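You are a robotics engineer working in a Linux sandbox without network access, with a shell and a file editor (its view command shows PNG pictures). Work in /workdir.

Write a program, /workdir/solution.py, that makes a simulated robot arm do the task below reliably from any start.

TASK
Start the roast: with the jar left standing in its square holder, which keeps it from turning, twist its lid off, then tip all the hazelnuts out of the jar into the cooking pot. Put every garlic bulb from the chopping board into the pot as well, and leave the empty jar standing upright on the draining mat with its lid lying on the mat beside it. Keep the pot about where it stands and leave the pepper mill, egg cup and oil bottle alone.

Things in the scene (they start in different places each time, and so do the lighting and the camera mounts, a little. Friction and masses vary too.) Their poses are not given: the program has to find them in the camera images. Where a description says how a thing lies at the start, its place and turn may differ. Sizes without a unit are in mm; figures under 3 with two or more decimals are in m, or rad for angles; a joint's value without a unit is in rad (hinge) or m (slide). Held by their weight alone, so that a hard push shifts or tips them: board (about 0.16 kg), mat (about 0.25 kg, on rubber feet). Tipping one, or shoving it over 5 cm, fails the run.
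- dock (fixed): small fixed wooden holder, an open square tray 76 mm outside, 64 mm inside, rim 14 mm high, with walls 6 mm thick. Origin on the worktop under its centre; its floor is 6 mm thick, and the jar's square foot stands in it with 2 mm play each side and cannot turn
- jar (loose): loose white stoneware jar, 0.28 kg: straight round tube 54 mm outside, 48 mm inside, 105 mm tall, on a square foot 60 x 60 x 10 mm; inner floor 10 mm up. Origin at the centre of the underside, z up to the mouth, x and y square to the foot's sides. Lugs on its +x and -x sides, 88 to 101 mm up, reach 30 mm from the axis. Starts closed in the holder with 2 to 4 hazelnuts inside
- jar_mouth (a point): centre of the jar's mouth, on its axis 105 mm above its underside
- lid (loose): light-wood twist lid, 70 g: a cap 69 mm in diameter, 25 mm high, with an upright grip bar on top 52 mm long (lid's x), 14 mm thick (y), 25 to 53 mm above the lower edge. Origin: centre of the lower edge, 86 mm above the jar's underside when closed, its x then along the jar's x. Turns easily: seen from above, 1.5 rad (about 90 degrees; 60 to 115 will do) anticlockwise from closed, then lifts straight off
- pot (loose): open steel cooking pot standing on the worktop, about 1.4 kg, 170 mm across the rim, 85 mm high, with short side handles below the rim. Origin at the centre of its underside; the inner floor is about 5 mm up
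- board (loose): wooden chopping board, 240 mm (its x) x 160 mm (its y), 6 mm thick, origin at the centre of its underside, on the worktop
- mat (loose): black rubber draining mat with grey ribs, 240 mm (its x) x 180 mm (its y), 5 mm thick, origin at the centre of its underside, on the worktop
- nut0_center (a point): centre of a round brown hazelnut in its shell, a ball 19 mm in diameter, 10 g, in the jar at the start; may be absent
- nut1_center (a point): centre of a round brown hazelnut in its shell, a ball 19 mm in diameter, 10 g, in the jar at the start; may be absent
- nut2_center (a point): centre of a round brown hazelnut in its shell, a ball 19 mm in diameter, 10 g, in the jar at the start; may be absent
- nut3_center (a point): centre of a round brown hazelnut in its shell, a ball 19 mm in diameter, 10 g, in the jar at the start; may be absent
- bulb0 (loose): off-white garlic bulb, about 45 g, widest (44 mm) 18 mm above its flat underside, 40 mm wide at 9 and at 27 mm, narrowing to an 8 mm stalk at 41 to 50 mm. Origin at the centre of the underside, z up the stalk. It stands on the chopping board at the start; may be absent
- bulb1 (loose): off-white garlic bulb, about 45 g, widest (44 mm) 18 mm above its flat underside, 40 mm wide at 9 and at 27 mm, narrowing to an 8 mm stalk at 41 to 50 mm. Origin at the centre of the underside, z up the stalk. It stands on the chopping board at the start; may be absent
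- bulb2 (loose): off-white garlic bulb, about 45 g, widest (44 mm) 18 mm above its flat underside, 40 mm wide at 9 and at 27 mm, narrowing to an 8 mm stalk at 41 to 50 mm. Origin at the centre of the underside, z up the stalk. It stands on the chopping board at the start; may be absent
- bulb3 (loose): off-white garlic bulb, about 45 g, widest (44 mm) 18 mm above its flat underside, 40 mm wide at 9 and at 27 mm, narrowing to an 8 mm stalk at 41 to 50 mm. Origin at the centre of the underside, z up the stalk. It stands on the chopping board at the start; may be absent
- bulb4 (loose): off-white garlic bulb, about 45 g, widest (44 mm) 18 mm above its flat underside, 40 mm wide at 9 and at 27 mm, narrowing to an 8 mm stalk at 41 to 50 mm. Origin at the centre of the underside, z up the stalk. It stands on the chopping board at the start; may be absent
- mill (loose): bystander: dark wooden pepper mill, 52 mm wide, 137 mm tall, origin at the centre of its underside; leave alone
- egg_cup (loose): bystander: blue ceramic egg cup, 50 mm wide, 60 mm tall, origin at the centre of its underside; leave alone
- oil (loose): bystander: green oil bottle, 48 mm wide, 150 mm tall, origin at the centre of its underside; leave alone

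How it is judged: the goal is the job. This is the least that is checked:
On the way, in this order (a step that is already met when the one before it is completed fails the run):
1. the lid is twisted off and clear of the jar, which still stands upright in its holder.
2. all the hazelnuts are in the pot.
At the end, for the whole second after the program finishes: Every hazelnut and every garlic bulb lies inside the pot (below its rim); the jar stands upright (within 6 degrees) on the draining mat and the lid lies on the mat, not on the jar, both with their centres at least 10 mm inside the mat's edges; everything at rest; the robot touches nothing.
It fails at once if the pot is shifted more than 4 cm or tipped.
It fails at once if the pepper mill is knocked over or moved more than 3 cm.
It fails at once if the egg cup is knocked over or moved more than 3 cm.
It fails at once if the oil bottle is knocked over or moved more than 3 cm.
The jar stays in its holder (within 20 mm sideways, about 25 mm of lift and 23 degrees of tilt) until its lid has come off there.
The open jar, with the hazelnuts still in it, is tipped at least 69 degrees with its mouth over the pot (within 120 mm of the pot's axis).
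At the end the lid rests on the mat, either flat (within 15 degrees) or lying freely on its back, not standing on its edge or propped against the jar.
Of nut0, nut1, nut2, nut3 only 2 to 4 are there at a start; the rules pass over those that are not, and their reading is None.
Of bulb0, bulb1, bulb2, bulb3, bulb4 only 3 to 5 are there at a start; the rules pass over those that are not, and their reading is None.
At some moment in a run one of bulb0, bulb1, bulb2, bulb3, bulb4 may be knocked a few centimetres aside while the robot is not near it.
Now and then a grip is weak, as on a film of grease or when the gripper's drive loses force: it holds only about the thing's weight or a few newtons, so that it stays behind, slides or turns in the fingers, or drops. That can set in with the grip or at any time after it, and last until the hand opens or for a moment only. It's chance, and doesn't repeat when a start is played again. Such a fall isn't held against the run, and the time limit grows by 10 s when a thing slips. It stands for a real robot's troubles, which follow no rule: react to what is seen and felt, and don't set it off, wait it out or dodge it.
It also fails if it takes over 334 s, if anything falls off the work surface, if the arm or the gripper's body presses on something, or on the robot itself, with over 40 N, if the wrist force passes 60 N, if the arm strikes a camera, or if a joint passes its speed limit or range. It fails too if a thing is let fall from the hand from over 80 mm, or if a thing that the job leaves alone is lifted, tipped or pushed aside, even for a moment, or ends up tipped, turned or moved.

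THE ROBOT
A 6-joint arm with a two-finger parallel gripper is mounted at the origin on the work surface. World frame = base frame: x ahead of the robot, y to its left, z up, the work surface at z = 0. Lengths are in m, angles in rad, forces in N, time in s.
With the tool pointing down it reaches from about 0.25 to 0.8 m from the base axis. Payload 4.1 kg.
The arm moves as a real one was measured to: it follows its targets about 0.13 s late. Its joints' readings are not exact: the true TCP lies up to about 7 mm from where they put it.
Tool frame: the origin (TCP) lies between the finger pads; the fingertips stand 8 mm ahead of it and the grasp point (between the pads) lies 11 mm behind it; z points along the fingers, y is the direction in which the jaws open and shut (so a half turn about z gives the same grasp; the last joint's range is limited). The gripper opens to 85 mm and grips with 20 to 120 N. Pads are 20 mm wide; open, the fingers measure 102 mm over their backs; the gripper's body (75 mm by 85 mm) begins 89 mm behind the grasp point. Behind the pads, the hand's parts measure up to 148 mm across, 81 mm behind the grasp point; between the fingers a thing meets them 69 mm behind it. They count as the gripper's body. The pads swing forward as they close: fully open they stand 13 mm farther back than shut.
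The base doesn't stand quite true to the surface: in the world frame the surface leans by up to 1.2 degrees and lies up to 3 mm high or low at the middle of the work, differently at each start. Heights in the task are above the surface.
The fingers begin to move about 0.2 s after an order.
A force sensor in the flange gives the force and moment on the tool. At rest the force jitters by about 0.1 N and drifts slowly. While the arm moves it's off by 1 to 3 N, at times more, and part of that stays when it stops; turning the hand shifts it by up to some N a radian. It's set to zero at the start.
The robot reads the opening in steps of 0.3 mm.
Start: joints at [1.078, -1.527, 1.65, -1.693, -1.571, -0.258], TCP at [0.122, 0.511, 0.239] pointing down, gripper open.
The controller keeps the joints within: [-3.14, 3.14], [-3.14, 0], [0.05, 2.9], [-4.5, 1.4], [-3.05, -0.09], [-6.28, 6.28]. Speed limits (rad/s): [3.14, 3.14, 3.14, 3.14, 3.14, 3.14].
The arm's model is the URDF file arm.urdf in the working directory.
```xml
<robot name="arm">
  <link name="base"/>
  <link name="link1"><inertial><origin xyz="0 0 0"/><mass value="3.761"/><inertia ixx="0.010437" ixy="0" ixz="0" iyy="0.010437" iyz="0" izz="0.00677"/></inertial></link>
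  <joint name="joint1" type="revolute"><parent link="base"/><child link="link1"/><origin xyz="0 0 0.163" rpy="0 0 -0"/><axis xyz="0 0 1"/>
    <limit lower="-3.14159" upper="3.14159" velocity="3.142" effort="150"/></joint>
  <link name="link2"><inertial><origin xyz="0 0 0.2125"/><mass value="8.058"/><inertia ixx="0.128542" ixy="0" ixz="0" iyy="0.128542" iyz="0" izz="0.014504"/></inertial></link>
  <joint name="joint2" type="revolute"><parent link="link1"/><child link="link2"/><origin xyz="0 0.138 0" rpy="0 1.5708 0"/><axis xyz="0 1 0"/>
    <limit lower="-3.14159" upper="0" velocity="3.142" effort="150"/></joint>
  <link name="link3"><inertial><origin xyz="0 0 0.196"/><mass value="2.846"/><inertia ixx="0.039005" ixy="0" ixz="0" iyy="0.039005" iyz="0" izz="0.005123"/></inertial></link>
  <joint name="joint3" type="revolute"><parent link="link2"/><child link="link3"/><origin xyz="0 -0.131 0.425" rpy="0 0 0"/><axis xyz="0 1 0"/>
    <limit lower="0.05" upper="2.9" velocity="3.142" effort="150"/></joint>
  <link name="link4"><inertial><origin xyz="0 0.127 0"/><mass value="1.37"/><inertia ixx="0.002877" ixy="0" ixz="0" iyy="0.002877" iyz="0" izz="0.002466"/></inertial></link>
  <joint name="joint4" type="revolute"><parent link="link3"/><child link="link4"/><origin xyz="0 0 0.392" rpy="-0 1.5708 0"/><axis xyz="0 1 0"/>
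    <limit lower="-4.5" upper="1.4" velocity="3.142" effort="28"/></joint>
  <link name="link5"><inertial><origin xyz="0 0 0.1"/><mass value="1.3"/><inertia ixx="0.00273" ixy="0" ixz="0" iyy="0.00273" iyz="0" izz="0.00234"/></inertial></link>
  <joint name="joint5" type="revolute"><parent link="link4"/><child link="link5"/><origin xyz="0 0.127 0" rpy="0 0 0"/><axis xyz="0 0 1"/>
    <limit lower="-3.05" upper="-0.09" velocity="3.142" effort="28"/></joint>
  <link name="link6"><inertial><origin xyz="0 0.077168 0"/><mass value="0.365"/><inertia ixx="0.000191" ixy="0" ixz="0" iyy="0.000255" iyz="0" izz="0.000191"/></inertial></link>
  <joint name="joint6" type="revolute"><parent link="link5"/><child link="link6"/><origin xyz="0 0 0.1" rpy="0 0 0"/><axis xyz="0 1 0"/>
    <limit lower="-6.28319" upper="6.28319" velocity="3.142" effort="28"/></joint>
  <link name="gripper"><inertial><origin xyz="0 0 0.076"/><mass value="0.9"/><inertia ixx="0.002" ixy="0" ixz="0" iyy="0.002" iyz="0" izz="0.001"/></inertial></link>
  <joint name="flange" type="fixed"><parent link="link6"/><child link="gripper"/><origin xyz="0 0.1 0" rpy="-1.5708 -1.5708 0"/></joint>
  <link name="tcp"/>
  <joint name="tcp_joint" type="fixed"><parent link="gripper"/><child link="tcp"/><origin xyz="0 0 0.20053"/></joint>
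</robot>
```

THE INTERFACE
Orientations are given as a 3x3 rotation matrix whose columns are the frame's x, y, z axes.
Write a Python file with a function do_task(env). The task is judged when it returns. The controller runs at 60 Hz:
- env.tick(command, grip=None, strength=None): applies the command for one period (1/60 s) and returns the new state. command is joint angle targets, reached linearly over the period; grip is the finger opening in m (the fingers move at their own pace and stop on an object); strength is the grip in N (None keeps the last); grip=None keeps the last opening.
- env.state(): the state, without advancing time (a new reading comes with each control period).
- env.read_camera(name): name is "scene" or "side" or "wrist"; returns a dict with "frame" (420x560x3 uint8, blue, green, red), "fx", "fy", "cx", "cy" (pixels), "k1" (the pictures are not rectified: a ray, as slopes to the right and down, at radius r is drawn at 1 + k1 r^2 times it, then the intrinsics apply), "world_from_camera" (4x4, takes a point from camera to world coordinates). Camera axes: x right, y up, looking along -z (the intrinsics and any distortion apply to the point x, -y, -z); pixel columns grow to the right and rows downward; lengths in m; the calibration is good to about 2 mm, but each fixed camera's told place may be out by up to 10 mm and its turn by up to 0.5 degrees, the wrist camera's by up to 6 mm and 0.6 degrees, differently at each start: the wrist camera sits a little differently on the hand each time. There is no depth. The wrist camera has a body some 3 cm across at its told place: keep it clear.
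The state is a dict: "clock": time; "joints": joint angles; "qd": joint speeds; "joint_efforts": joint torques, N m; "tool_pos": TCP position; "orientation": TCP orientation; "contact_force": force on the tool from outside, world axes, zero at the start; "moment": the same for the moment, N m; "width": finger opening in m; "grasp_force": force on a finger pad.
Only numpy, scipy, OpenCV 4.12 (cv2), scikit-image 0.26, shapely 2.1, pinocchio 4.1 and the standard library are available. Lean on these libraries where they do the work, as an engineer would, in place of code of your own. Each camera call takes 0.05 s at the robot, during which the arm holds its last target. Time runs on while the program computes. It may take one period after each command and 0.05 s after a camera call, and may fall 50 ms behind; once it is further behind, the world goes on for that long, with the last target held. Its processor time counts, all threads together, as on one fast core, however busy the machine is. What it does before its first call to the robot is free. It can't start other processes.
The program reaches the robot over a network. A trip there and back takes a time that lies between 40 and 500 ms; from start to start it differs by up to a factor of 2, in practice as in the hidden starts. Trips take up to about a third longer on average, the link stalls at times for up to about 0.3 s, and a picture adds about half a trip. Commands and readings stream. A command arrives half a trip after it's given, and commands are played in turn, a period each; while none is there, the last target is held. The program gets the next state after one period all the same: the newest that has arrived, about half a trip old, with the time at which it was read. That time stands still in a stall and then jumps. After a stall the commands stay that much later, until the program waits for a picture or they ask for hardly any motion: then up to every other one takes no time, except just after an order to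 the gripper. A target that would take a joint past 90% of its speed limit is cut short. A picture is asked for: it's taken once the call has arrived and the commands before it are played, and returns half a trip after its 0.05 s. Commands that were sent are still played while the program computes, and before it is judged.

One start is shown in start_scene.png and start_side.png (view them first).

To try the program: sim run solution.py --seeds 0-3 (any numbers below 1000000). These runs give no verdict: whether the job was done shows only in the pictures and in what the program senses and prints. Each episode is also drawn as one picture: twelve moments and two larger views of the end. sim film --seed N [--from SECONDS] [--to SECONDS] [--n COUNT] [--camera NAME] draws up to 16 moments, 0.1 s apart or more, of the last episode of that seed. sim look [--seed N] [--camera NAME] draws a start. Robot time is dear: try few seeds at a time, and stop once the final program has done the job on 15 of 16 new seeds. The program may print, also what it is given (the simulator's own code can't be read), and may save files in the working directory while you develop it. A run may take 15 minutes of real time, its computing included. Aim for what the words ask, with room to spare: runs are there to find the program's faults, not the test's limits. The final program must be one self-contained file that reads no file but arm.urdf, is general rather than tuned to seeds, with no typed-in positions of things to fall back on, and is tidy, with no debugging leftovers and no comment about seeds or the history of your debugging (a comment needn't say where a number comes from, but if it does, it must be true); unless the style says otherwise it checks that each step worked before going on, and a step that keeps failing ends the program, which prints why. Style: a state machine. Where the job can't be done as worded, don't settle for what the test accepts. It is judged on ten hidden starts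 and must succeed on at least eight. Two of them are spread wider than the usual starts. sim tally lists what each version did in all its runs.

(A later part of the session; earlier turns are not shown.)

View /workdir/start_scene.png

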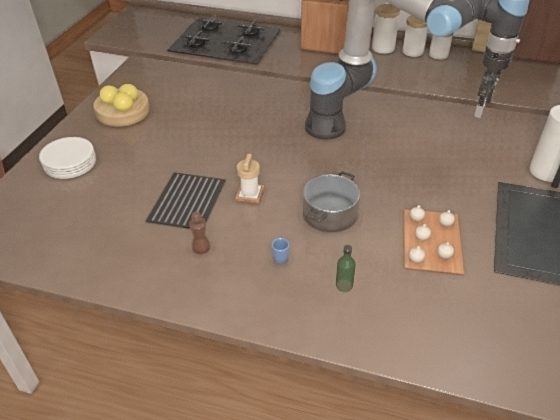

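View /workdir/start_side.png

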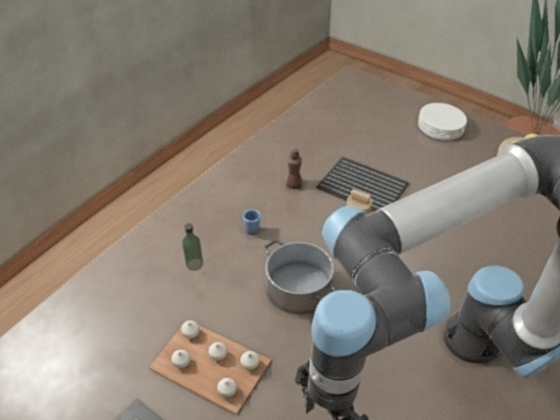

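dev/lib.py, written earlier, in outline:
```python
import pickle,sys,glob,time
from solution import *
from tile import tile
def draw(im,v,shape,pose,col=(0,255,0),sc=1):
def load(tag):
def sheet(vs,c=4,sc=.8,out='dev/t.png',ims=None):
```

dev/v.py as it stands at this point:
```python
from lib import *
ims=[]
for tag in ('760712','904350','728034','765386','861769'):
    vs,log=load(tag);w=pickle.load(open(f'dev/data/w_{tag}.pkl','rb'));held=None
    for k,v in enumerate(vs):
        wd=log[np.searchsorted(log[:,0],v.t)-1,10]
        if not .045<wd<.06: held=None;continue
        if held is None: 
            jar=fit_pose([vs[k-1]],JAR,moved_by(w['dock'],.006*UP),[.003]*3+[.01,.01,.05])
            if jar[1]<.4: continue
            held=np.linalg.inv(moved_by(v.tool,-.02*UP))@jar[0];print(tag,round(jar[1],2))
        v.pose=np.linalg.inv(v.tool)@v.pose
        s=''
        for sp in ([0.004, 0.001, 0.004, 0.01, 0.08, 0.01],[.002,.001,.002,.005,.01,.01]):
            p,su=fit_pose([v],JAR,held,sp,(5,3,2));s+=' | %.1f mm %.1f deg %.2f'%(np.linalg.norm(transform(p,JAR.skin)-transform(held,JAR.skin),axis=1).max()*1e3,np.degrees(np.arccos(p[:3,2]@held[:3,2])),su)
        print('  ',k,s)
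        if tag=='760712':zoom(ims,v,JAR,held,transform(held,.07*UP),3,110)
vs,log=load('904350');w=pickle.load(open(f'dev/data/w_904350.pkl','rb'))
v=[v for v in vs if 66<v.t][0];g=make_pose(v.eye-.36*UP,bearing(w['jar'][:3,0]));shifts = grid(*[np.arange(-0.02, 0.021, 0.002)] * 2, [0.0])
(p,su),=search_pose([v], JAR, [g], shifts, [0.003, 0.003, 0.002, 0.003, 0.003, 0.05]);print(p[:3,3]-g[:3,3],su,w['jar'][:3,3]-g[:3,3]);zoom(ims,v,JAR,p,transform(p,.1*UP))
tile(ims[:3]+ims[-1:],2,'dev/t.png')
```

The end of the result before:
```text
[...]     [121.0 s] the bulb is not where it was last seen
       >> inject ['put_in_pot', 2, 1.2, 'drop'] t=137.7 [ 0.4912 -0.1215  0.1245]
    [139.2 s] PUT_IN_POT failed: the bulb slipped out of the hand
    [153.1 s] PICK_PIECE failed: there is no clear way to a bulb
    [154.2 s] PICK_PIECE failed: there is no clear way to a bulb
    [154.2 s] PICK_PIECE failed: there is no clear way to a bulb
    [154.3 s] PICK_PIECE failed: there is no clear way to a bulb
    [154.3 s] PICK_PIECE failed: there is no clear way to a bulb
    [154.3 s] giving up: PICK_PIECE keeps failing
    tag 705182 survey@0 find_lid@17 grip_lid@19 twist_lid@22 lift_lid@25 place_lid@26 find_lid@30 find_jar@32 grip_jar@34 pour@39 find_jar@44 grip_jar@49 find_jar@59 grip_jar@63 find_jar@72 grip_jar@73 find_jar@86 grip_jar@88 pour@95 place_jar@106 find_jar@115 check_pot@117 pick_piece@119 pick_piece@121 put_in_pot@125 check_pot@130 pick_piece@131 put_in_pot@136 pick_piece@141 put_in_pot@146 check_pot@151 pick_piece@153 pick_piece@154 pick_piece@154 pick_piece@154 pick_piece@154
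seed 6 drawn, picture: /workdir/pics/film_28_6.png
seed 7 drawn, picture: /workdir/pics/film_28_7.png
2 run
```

```bash
cd /workdir; python dev/lib.py 826580 30 146; cp dev/t.png dev/t2.png; python dev/lib.py 705182 28 200
```

View /workdir/dev/t2.png

View /workdir/dev/t.png

```text
[(12, 36.0), (13, 39.6), (14, 41.3), (15, 47.3), (16, 49.1), (17, 51.0), (18, 52.8), (19, 54.6), (20, 59.3), (21, 61.0), (22, 69.9), (23, 76.1), (24, 78.0), (25, 79.6), (26, 84.3), (27, 86.6), (28, 90.3), (29, 93.1), (30, 96.9), (31, 98.7), (32, 100.3), (33, 105.1), (34, 110.5), (35, 114.1), (36, 116.5), (37, 118.7), (38, 120.7), (39, 124.0), (40, 129.7), (41, 137.6), (42, 139.8), (43, 141.4), (44, 143.5), (45, 145.6)]
[(12, 28.8), (13, 31.7), (14, 33.7), (15, 35.7), (16, 39.0), (17, 41.2), (18, 46.4), (19, 47.9), (20, 49.4), (21, 60.1), (22, 61.8), (23, 63.2), (24, 73.4), (25, 75.6), (26, 78.8), (27, 87.5), (28, 91.6), (29, 94.8), (30, 96.7), (31, 98.6), (32, 100.3), (33, 103.4), (34, 109.8), (35, 116.8), (36, 118.9), (37, 121.0), (38, 122.2), (39, 131.2), (40, 133.3), (41, 143.3), (42, 153.1)]
```

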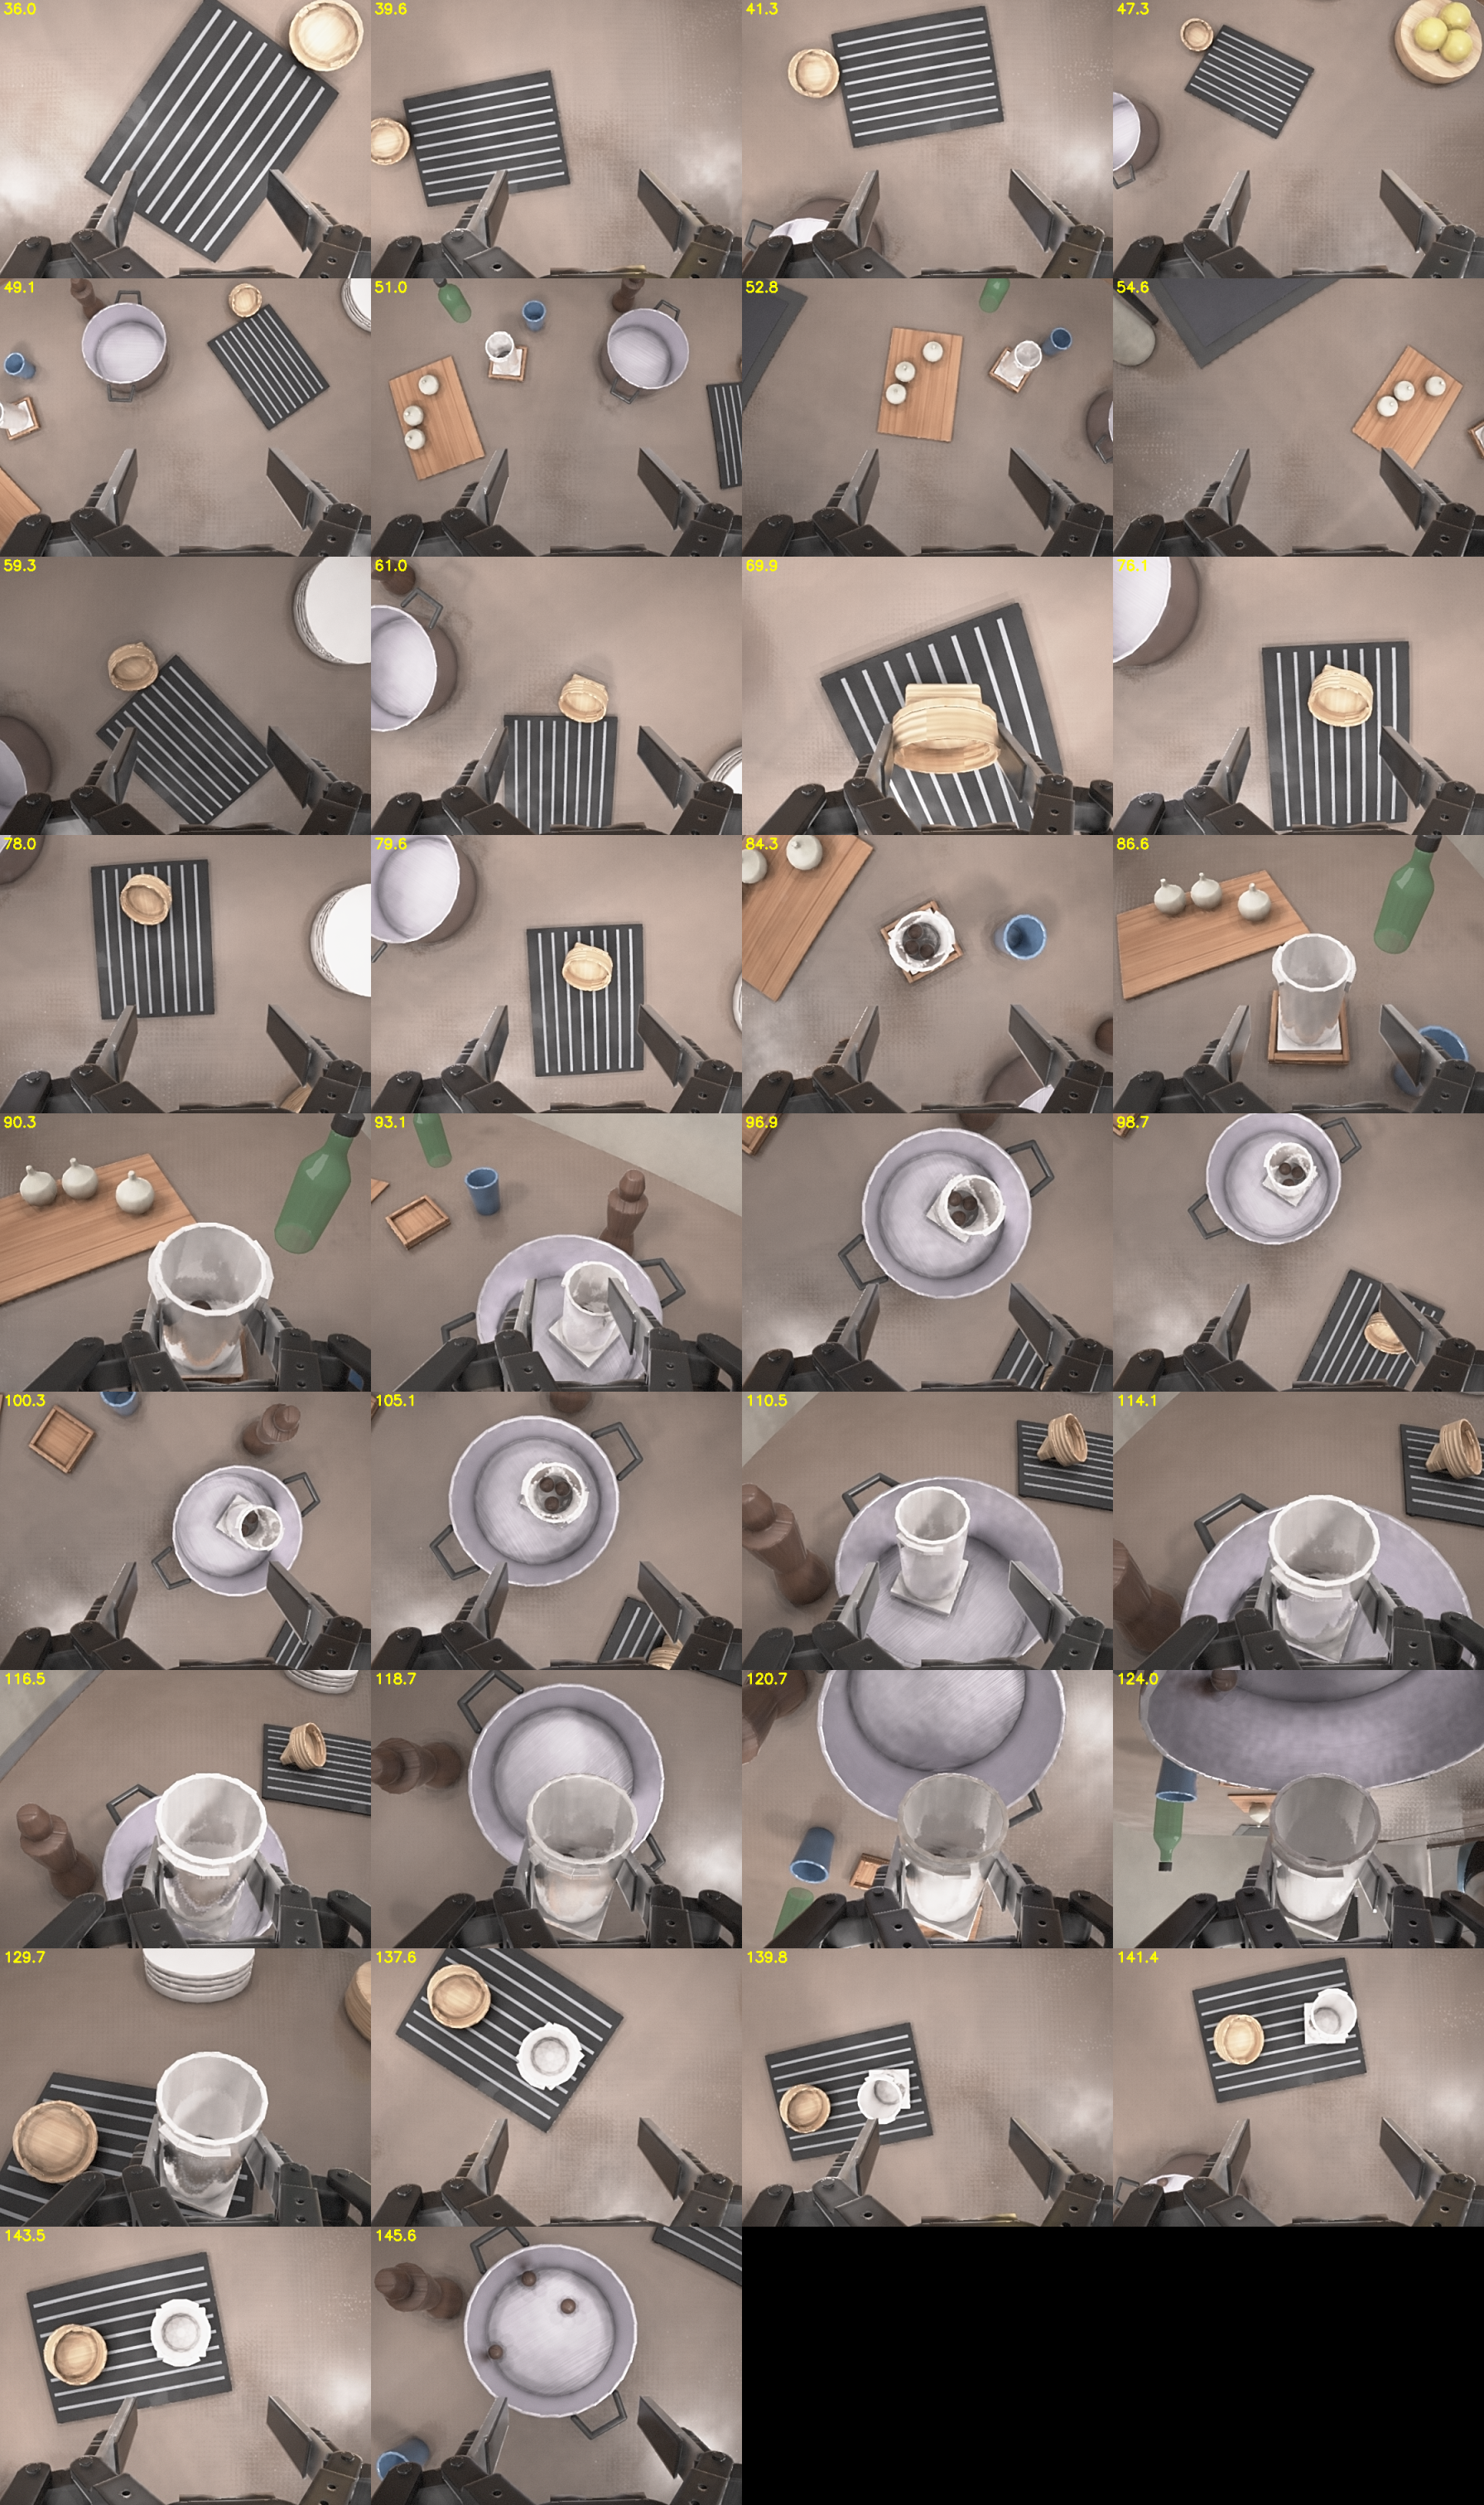

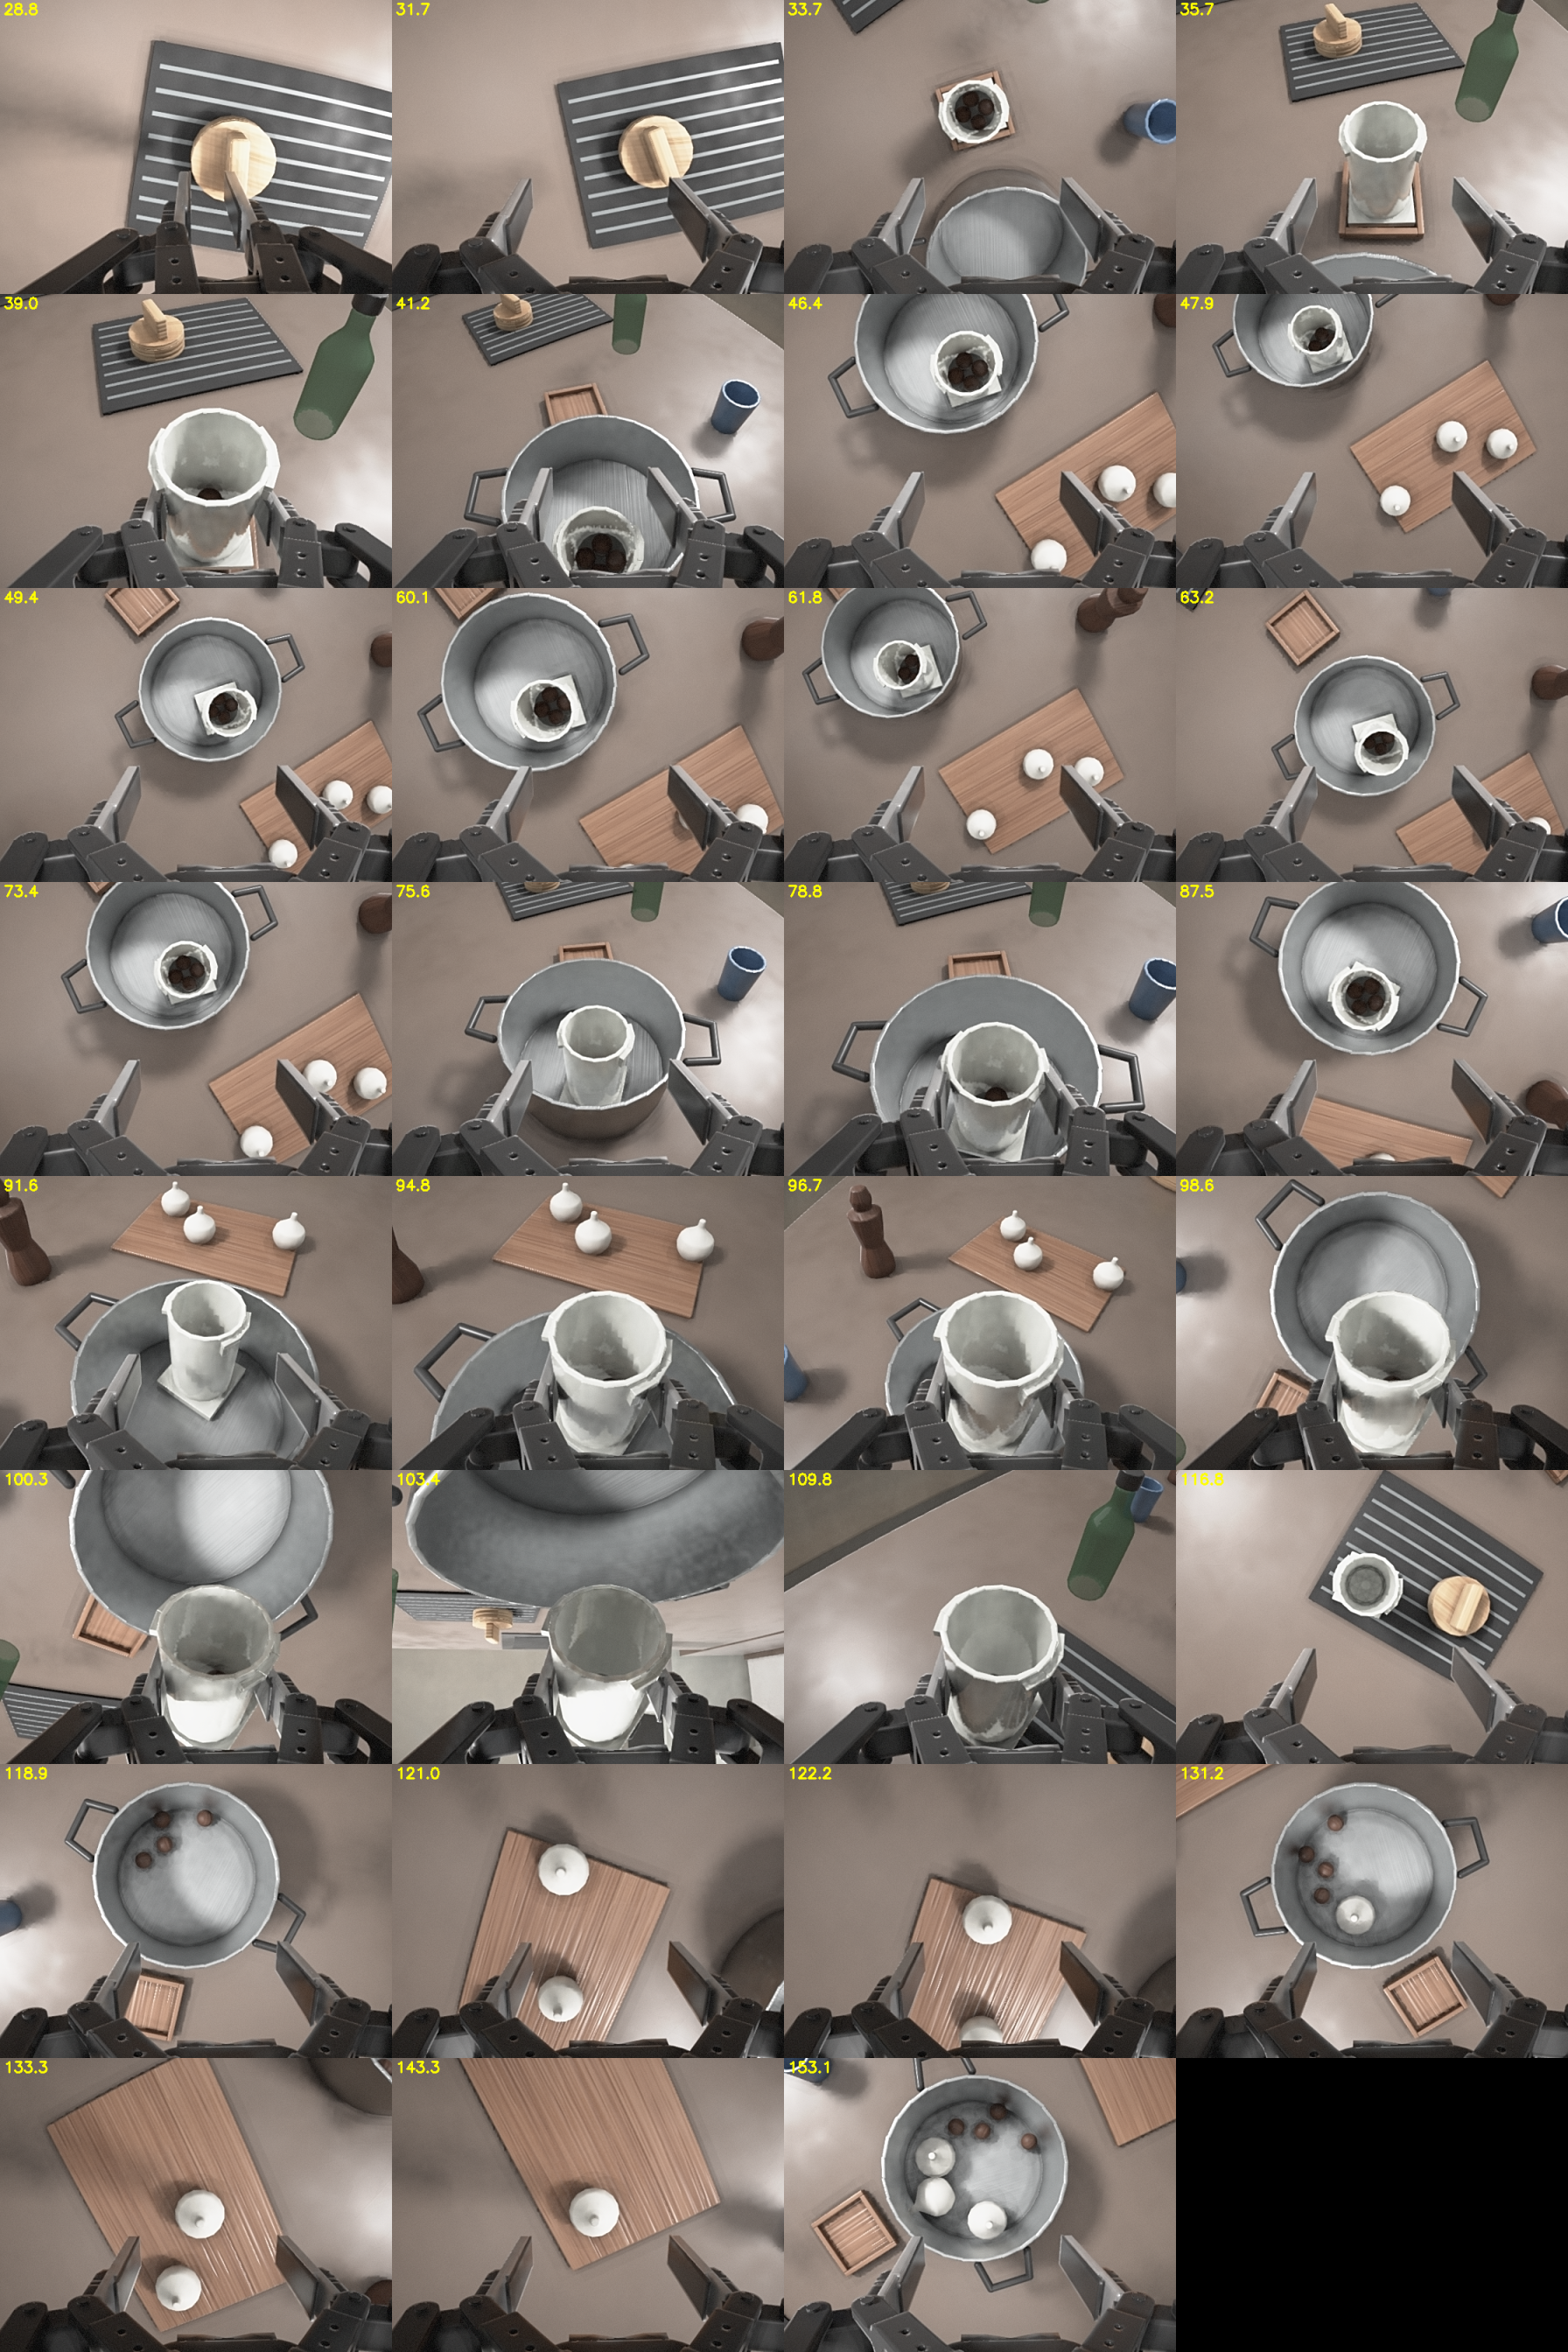

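```bash
cd /workdir; cat > dev/v.py <<'E'
from lib import *
ims=[]
OUT=Solid(*JAR.parts,details=(LUGS,))
shifts = grid(*[np.arange(-0.04, 0.041, 0.002)] * 2, [0.0])
for tag,ks in (('705182',[14,18,21,24,27,35,13,36,37]),('826580',[26,30,33,41,44,12,23]),('904350',[22]),('861769',[16,24])):
    vs,log=load(tag)
    for k in ks:
        v=vs[k];g=v.eye-.36*UP;s=''
        for sh in (JAR,OUT):
            t=time.time();p,su=max(search_pose([v], sh, [make_pose(g,y) for y in np.arange(0,np.pi,.2)], shifts, [0.003, 0.003, 0.002, 0.003, 0.003, 0.05],4),key=lambda f:f[1]);s+=f' {p[:3,3]-g} {su:.2f} t{time.time()-t:.1f}'
        print(tag,k,s)
vs,log=load('705182');w=pickle.load(open('dev/data/w_705182.pkl','rb'));V=[vs[19],vs[20]]
p,su=max(search_pose(V,JAR,[make_pose(vs[24].eye-.36*UP,y) for y in np.arange(0,np.pi,.17)],shifts,LEVEL),key=lambda f:f[1]);print(p[:3,3],su)
for v in V: zoom(ims,v,JAR,p,p[:3,3]);ims.append(np.dstack([v.mask(is_glaze)*255]*3).astype(np.uint8))
tile(ims,4,'dev/t.png',.75)
for tag in ('705182','760712','728034','765386','904350'):
    vs,log=load(tag);w=pickle.load(open(f'dev/data/w_{tag}.pkl','rb'))
    for v in vs:
        if abs(v.eye[2]-w['pot'][2,3]-.36)<.003 and np.linalg.norm(v.eye[:2]-w['pot'][:2,3])<.01:
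            c=np.array(bulbs_in_pot(v,transform(w['pot'],.005*UP),6));col=v.sample(v.lab, v.project(c[:, None] + disc_of_points(0, 0.016, 0.005))).mean(1)
            print(tag,np.round(shift_scores([v], BULB, np.eye(4), c),2),np.round(col[:,2],0))
E
python dev/v.py
```

View /workdir/dev/t.png

```text
705182 14  [-0.0003 -0.0001 -0.0017] 0.72 t0.2 [-0.0005 -0.0001  0.0004] 0.70 t0.2
705182 18  [0.0254 0.0264 0.0028] 0.90 t0.2 [0.0254 0.0264 0.0027] 0.87 t0.2
705182 21  [-0.0268  0.0206 -0.0028] 0.80 t0.2 [-0.0267  0.0205 -0.0014] 0.70 t0.3
705182 24  [ 0.0154  0.012  -0.0001] 0.58 t0.2 [ 0.0113  0.0145 -0.0017] 0.56 t0.3
705182 27  [-0.0028 -0.0041 -0.0003] 0.78 t0.2 [-0.0002 -0.006  -0.0021] 0.50 t0.3
705182 35  [-0.0027  0.0016 -0.0013] 0.76 t0.2 [-0.0027  0.0018  0.0003] 0.65 t0.3
705182 13  [ 0.0084 -0.0148  0.002 ] 0.36 t0.3 [ 0.0094 -0.0134  0.0009] 0.44 t0.2
705182 36  [-0.0256  0.0221  0.0001] 0.16 t0.2 [-0.0271  0.0179 -0.0002] 0.21 t0.3
705182 37  [ 0.0264 -0.0187 -0.0015] 0.28 t0.3 [ 0.0317 -0.0209 -0.0003] 0.55 t0.3
826580 26  [-0.0009  0.0003  0.0008] 0.82 t0.2 [-0.0011  0.0003  0.0018] 0.80 t0.3
826580 30  [ 0.0334 -0.0337  0.0001] 0.84 t0.3 [ 0.0333 -0.0336  0.0006] 0.79 t0.3
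826580 33  [ 0.0054 -0.0007  0.0008] 0.81 t0.2 [ 0.0055 -0.0006  0.0009] 0.76 t0.3
826580 41  [0.0007 0.0031 0.0013] 0.46 t0.2 [0.0005 0.003  0.0014] 0.72 t0.3
826580 44  [-0.      0.0067  0.0004] 0.37 t0.3 [-0.0003  0.0001  0.0026] 0.65 t0.3
826580 12  [-0.0075 -0.0056  0.0024] 0.24 t0.3 [-0.0065 -0.0062  0.001 ] 0.27 t0.3
826580 23  [-0.028  -0.0381  0.0046] 0.42 t0.3 [-0.028  -0.0382  0.0028] 0.38 t0.3
904350 22  [ 0.0028  0.0052 -0.0023] 0.39 t0.3 [-0.0005 -0.      0.0017] 0.61 t0.2
861769 16  [-0.0009 -0.0014 -0.0006] 0.75 t0.2 [-0.0013 -0.0017 -0.0006] 0.77 t0.2
861769 24  [ 0.0034 -0.0008  0.0003] 0.68 t0.2 [ 0.0032 -0.0007  0.0018] 0.73 t0.3
[ 0.4898 -0.0513  0.0139] 0.589247311827957
705182 [0.19 0.14 0.14 0.27 0.1  0.07] [-0.  2. -0.  2. -0. -0.]
705182 [0.62 0.19 0.15 0.12 0.22 0.14] [ 3. -0. -0.  2.  2. -0.]
705182 [0.63 0.57 0.59 0.17 0.14 0.16] [ 1.  2.  3. -0.  2. -0.]
760712 [0.34 0.25 0.2  0.18 0.23 0.16] [ 1. -0. -3. -3. -0. -3.]
760712 [0.52 0.23 0.19 0.21 0.19 0.15] [ 1.  0.  1. -3. -3. -3.]
760712 [0.54 0.48 0.21 0.28 0.17 0.19] [ 1.  3.  1. -0.  1. -3.]
760712 [0.63 0.55 0.48 0.19 0.2  0.24] [ 1.  1.  3.  1.  1. -0.]
760712 [0.63 0.63 0.54 0.48 0.24 0.2 ] [2. 1. 1. 3. 1. 1.]
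760712 [0.63 0.62 0.58 0.53 0.51 0.24] [ 3.  1.  1.  1.  3. -3.]
728034 [0.19 0.17 0.17 0.09 0.09 0.17] [-2. -2. -2. -2. -2. -2.]
728034 [0.61 0.19 0.23 0.16 0.1  0.1 ] [ 2. -2. -2. -2. -2. -2.]
728034 [0.64 0.61 0.2  0.21 0.22 0.22] [ 1.  2. -2. -2. -2. -2.]
728034 [0.64 0.63 0.62 0.21 0.24 0.22] [ 1.  1.  2. -2. -2. -2.]
728034 [0.64 0.63 0.62 0.62 0.25 0.2 ] [ 1.  2.  1.  2. -2. -2.]
728034 [0.64 0.64 0.64 0.63 0.62 0.28] [ 2.  1.  2.  1.  2. -2.]
765386 [0.21 0.14 0.14 0.13 0.1  0.11] [-2. -4. -3. -5. -5. -5.]
765386 [0.63 0.19 0.14 0.15 0.11 0.11] [ 2. -1. -5. -5. -5. -5.]
765386 [0.64 0.61 0.17 0.18 0.18 0.1 ] [ 2.  3. -4. -1. -5. -5.]
765386 [0.64 0.63 0.62 0.17 0.16 0.1 ] [ 3.  3.  3. -4. -4. -4.]
904350 [0.17 0.17 0.17 0.12 0.19 0.09] [-1. -1. -1. -1.  1. -1.]
904350 [0.64 0.19 0.17 0.16 0.21 0.1 ] [ 2. -1. -1. -1.  1. -1.]
904350 [0.63 0.56 0.19 0.23 0.19 0.23] [ 2.  1. -1.  1. -1. -1.]
904350 [0.64 0.64 0.57 0.25 0.21 0.25] [ 2.  1.  1.  1. -1. -1.]
904350 [0.63 0.63 0.56 0.53 0.32 0.21] [ 2.  1.  1.  3. -1. -1.]
```

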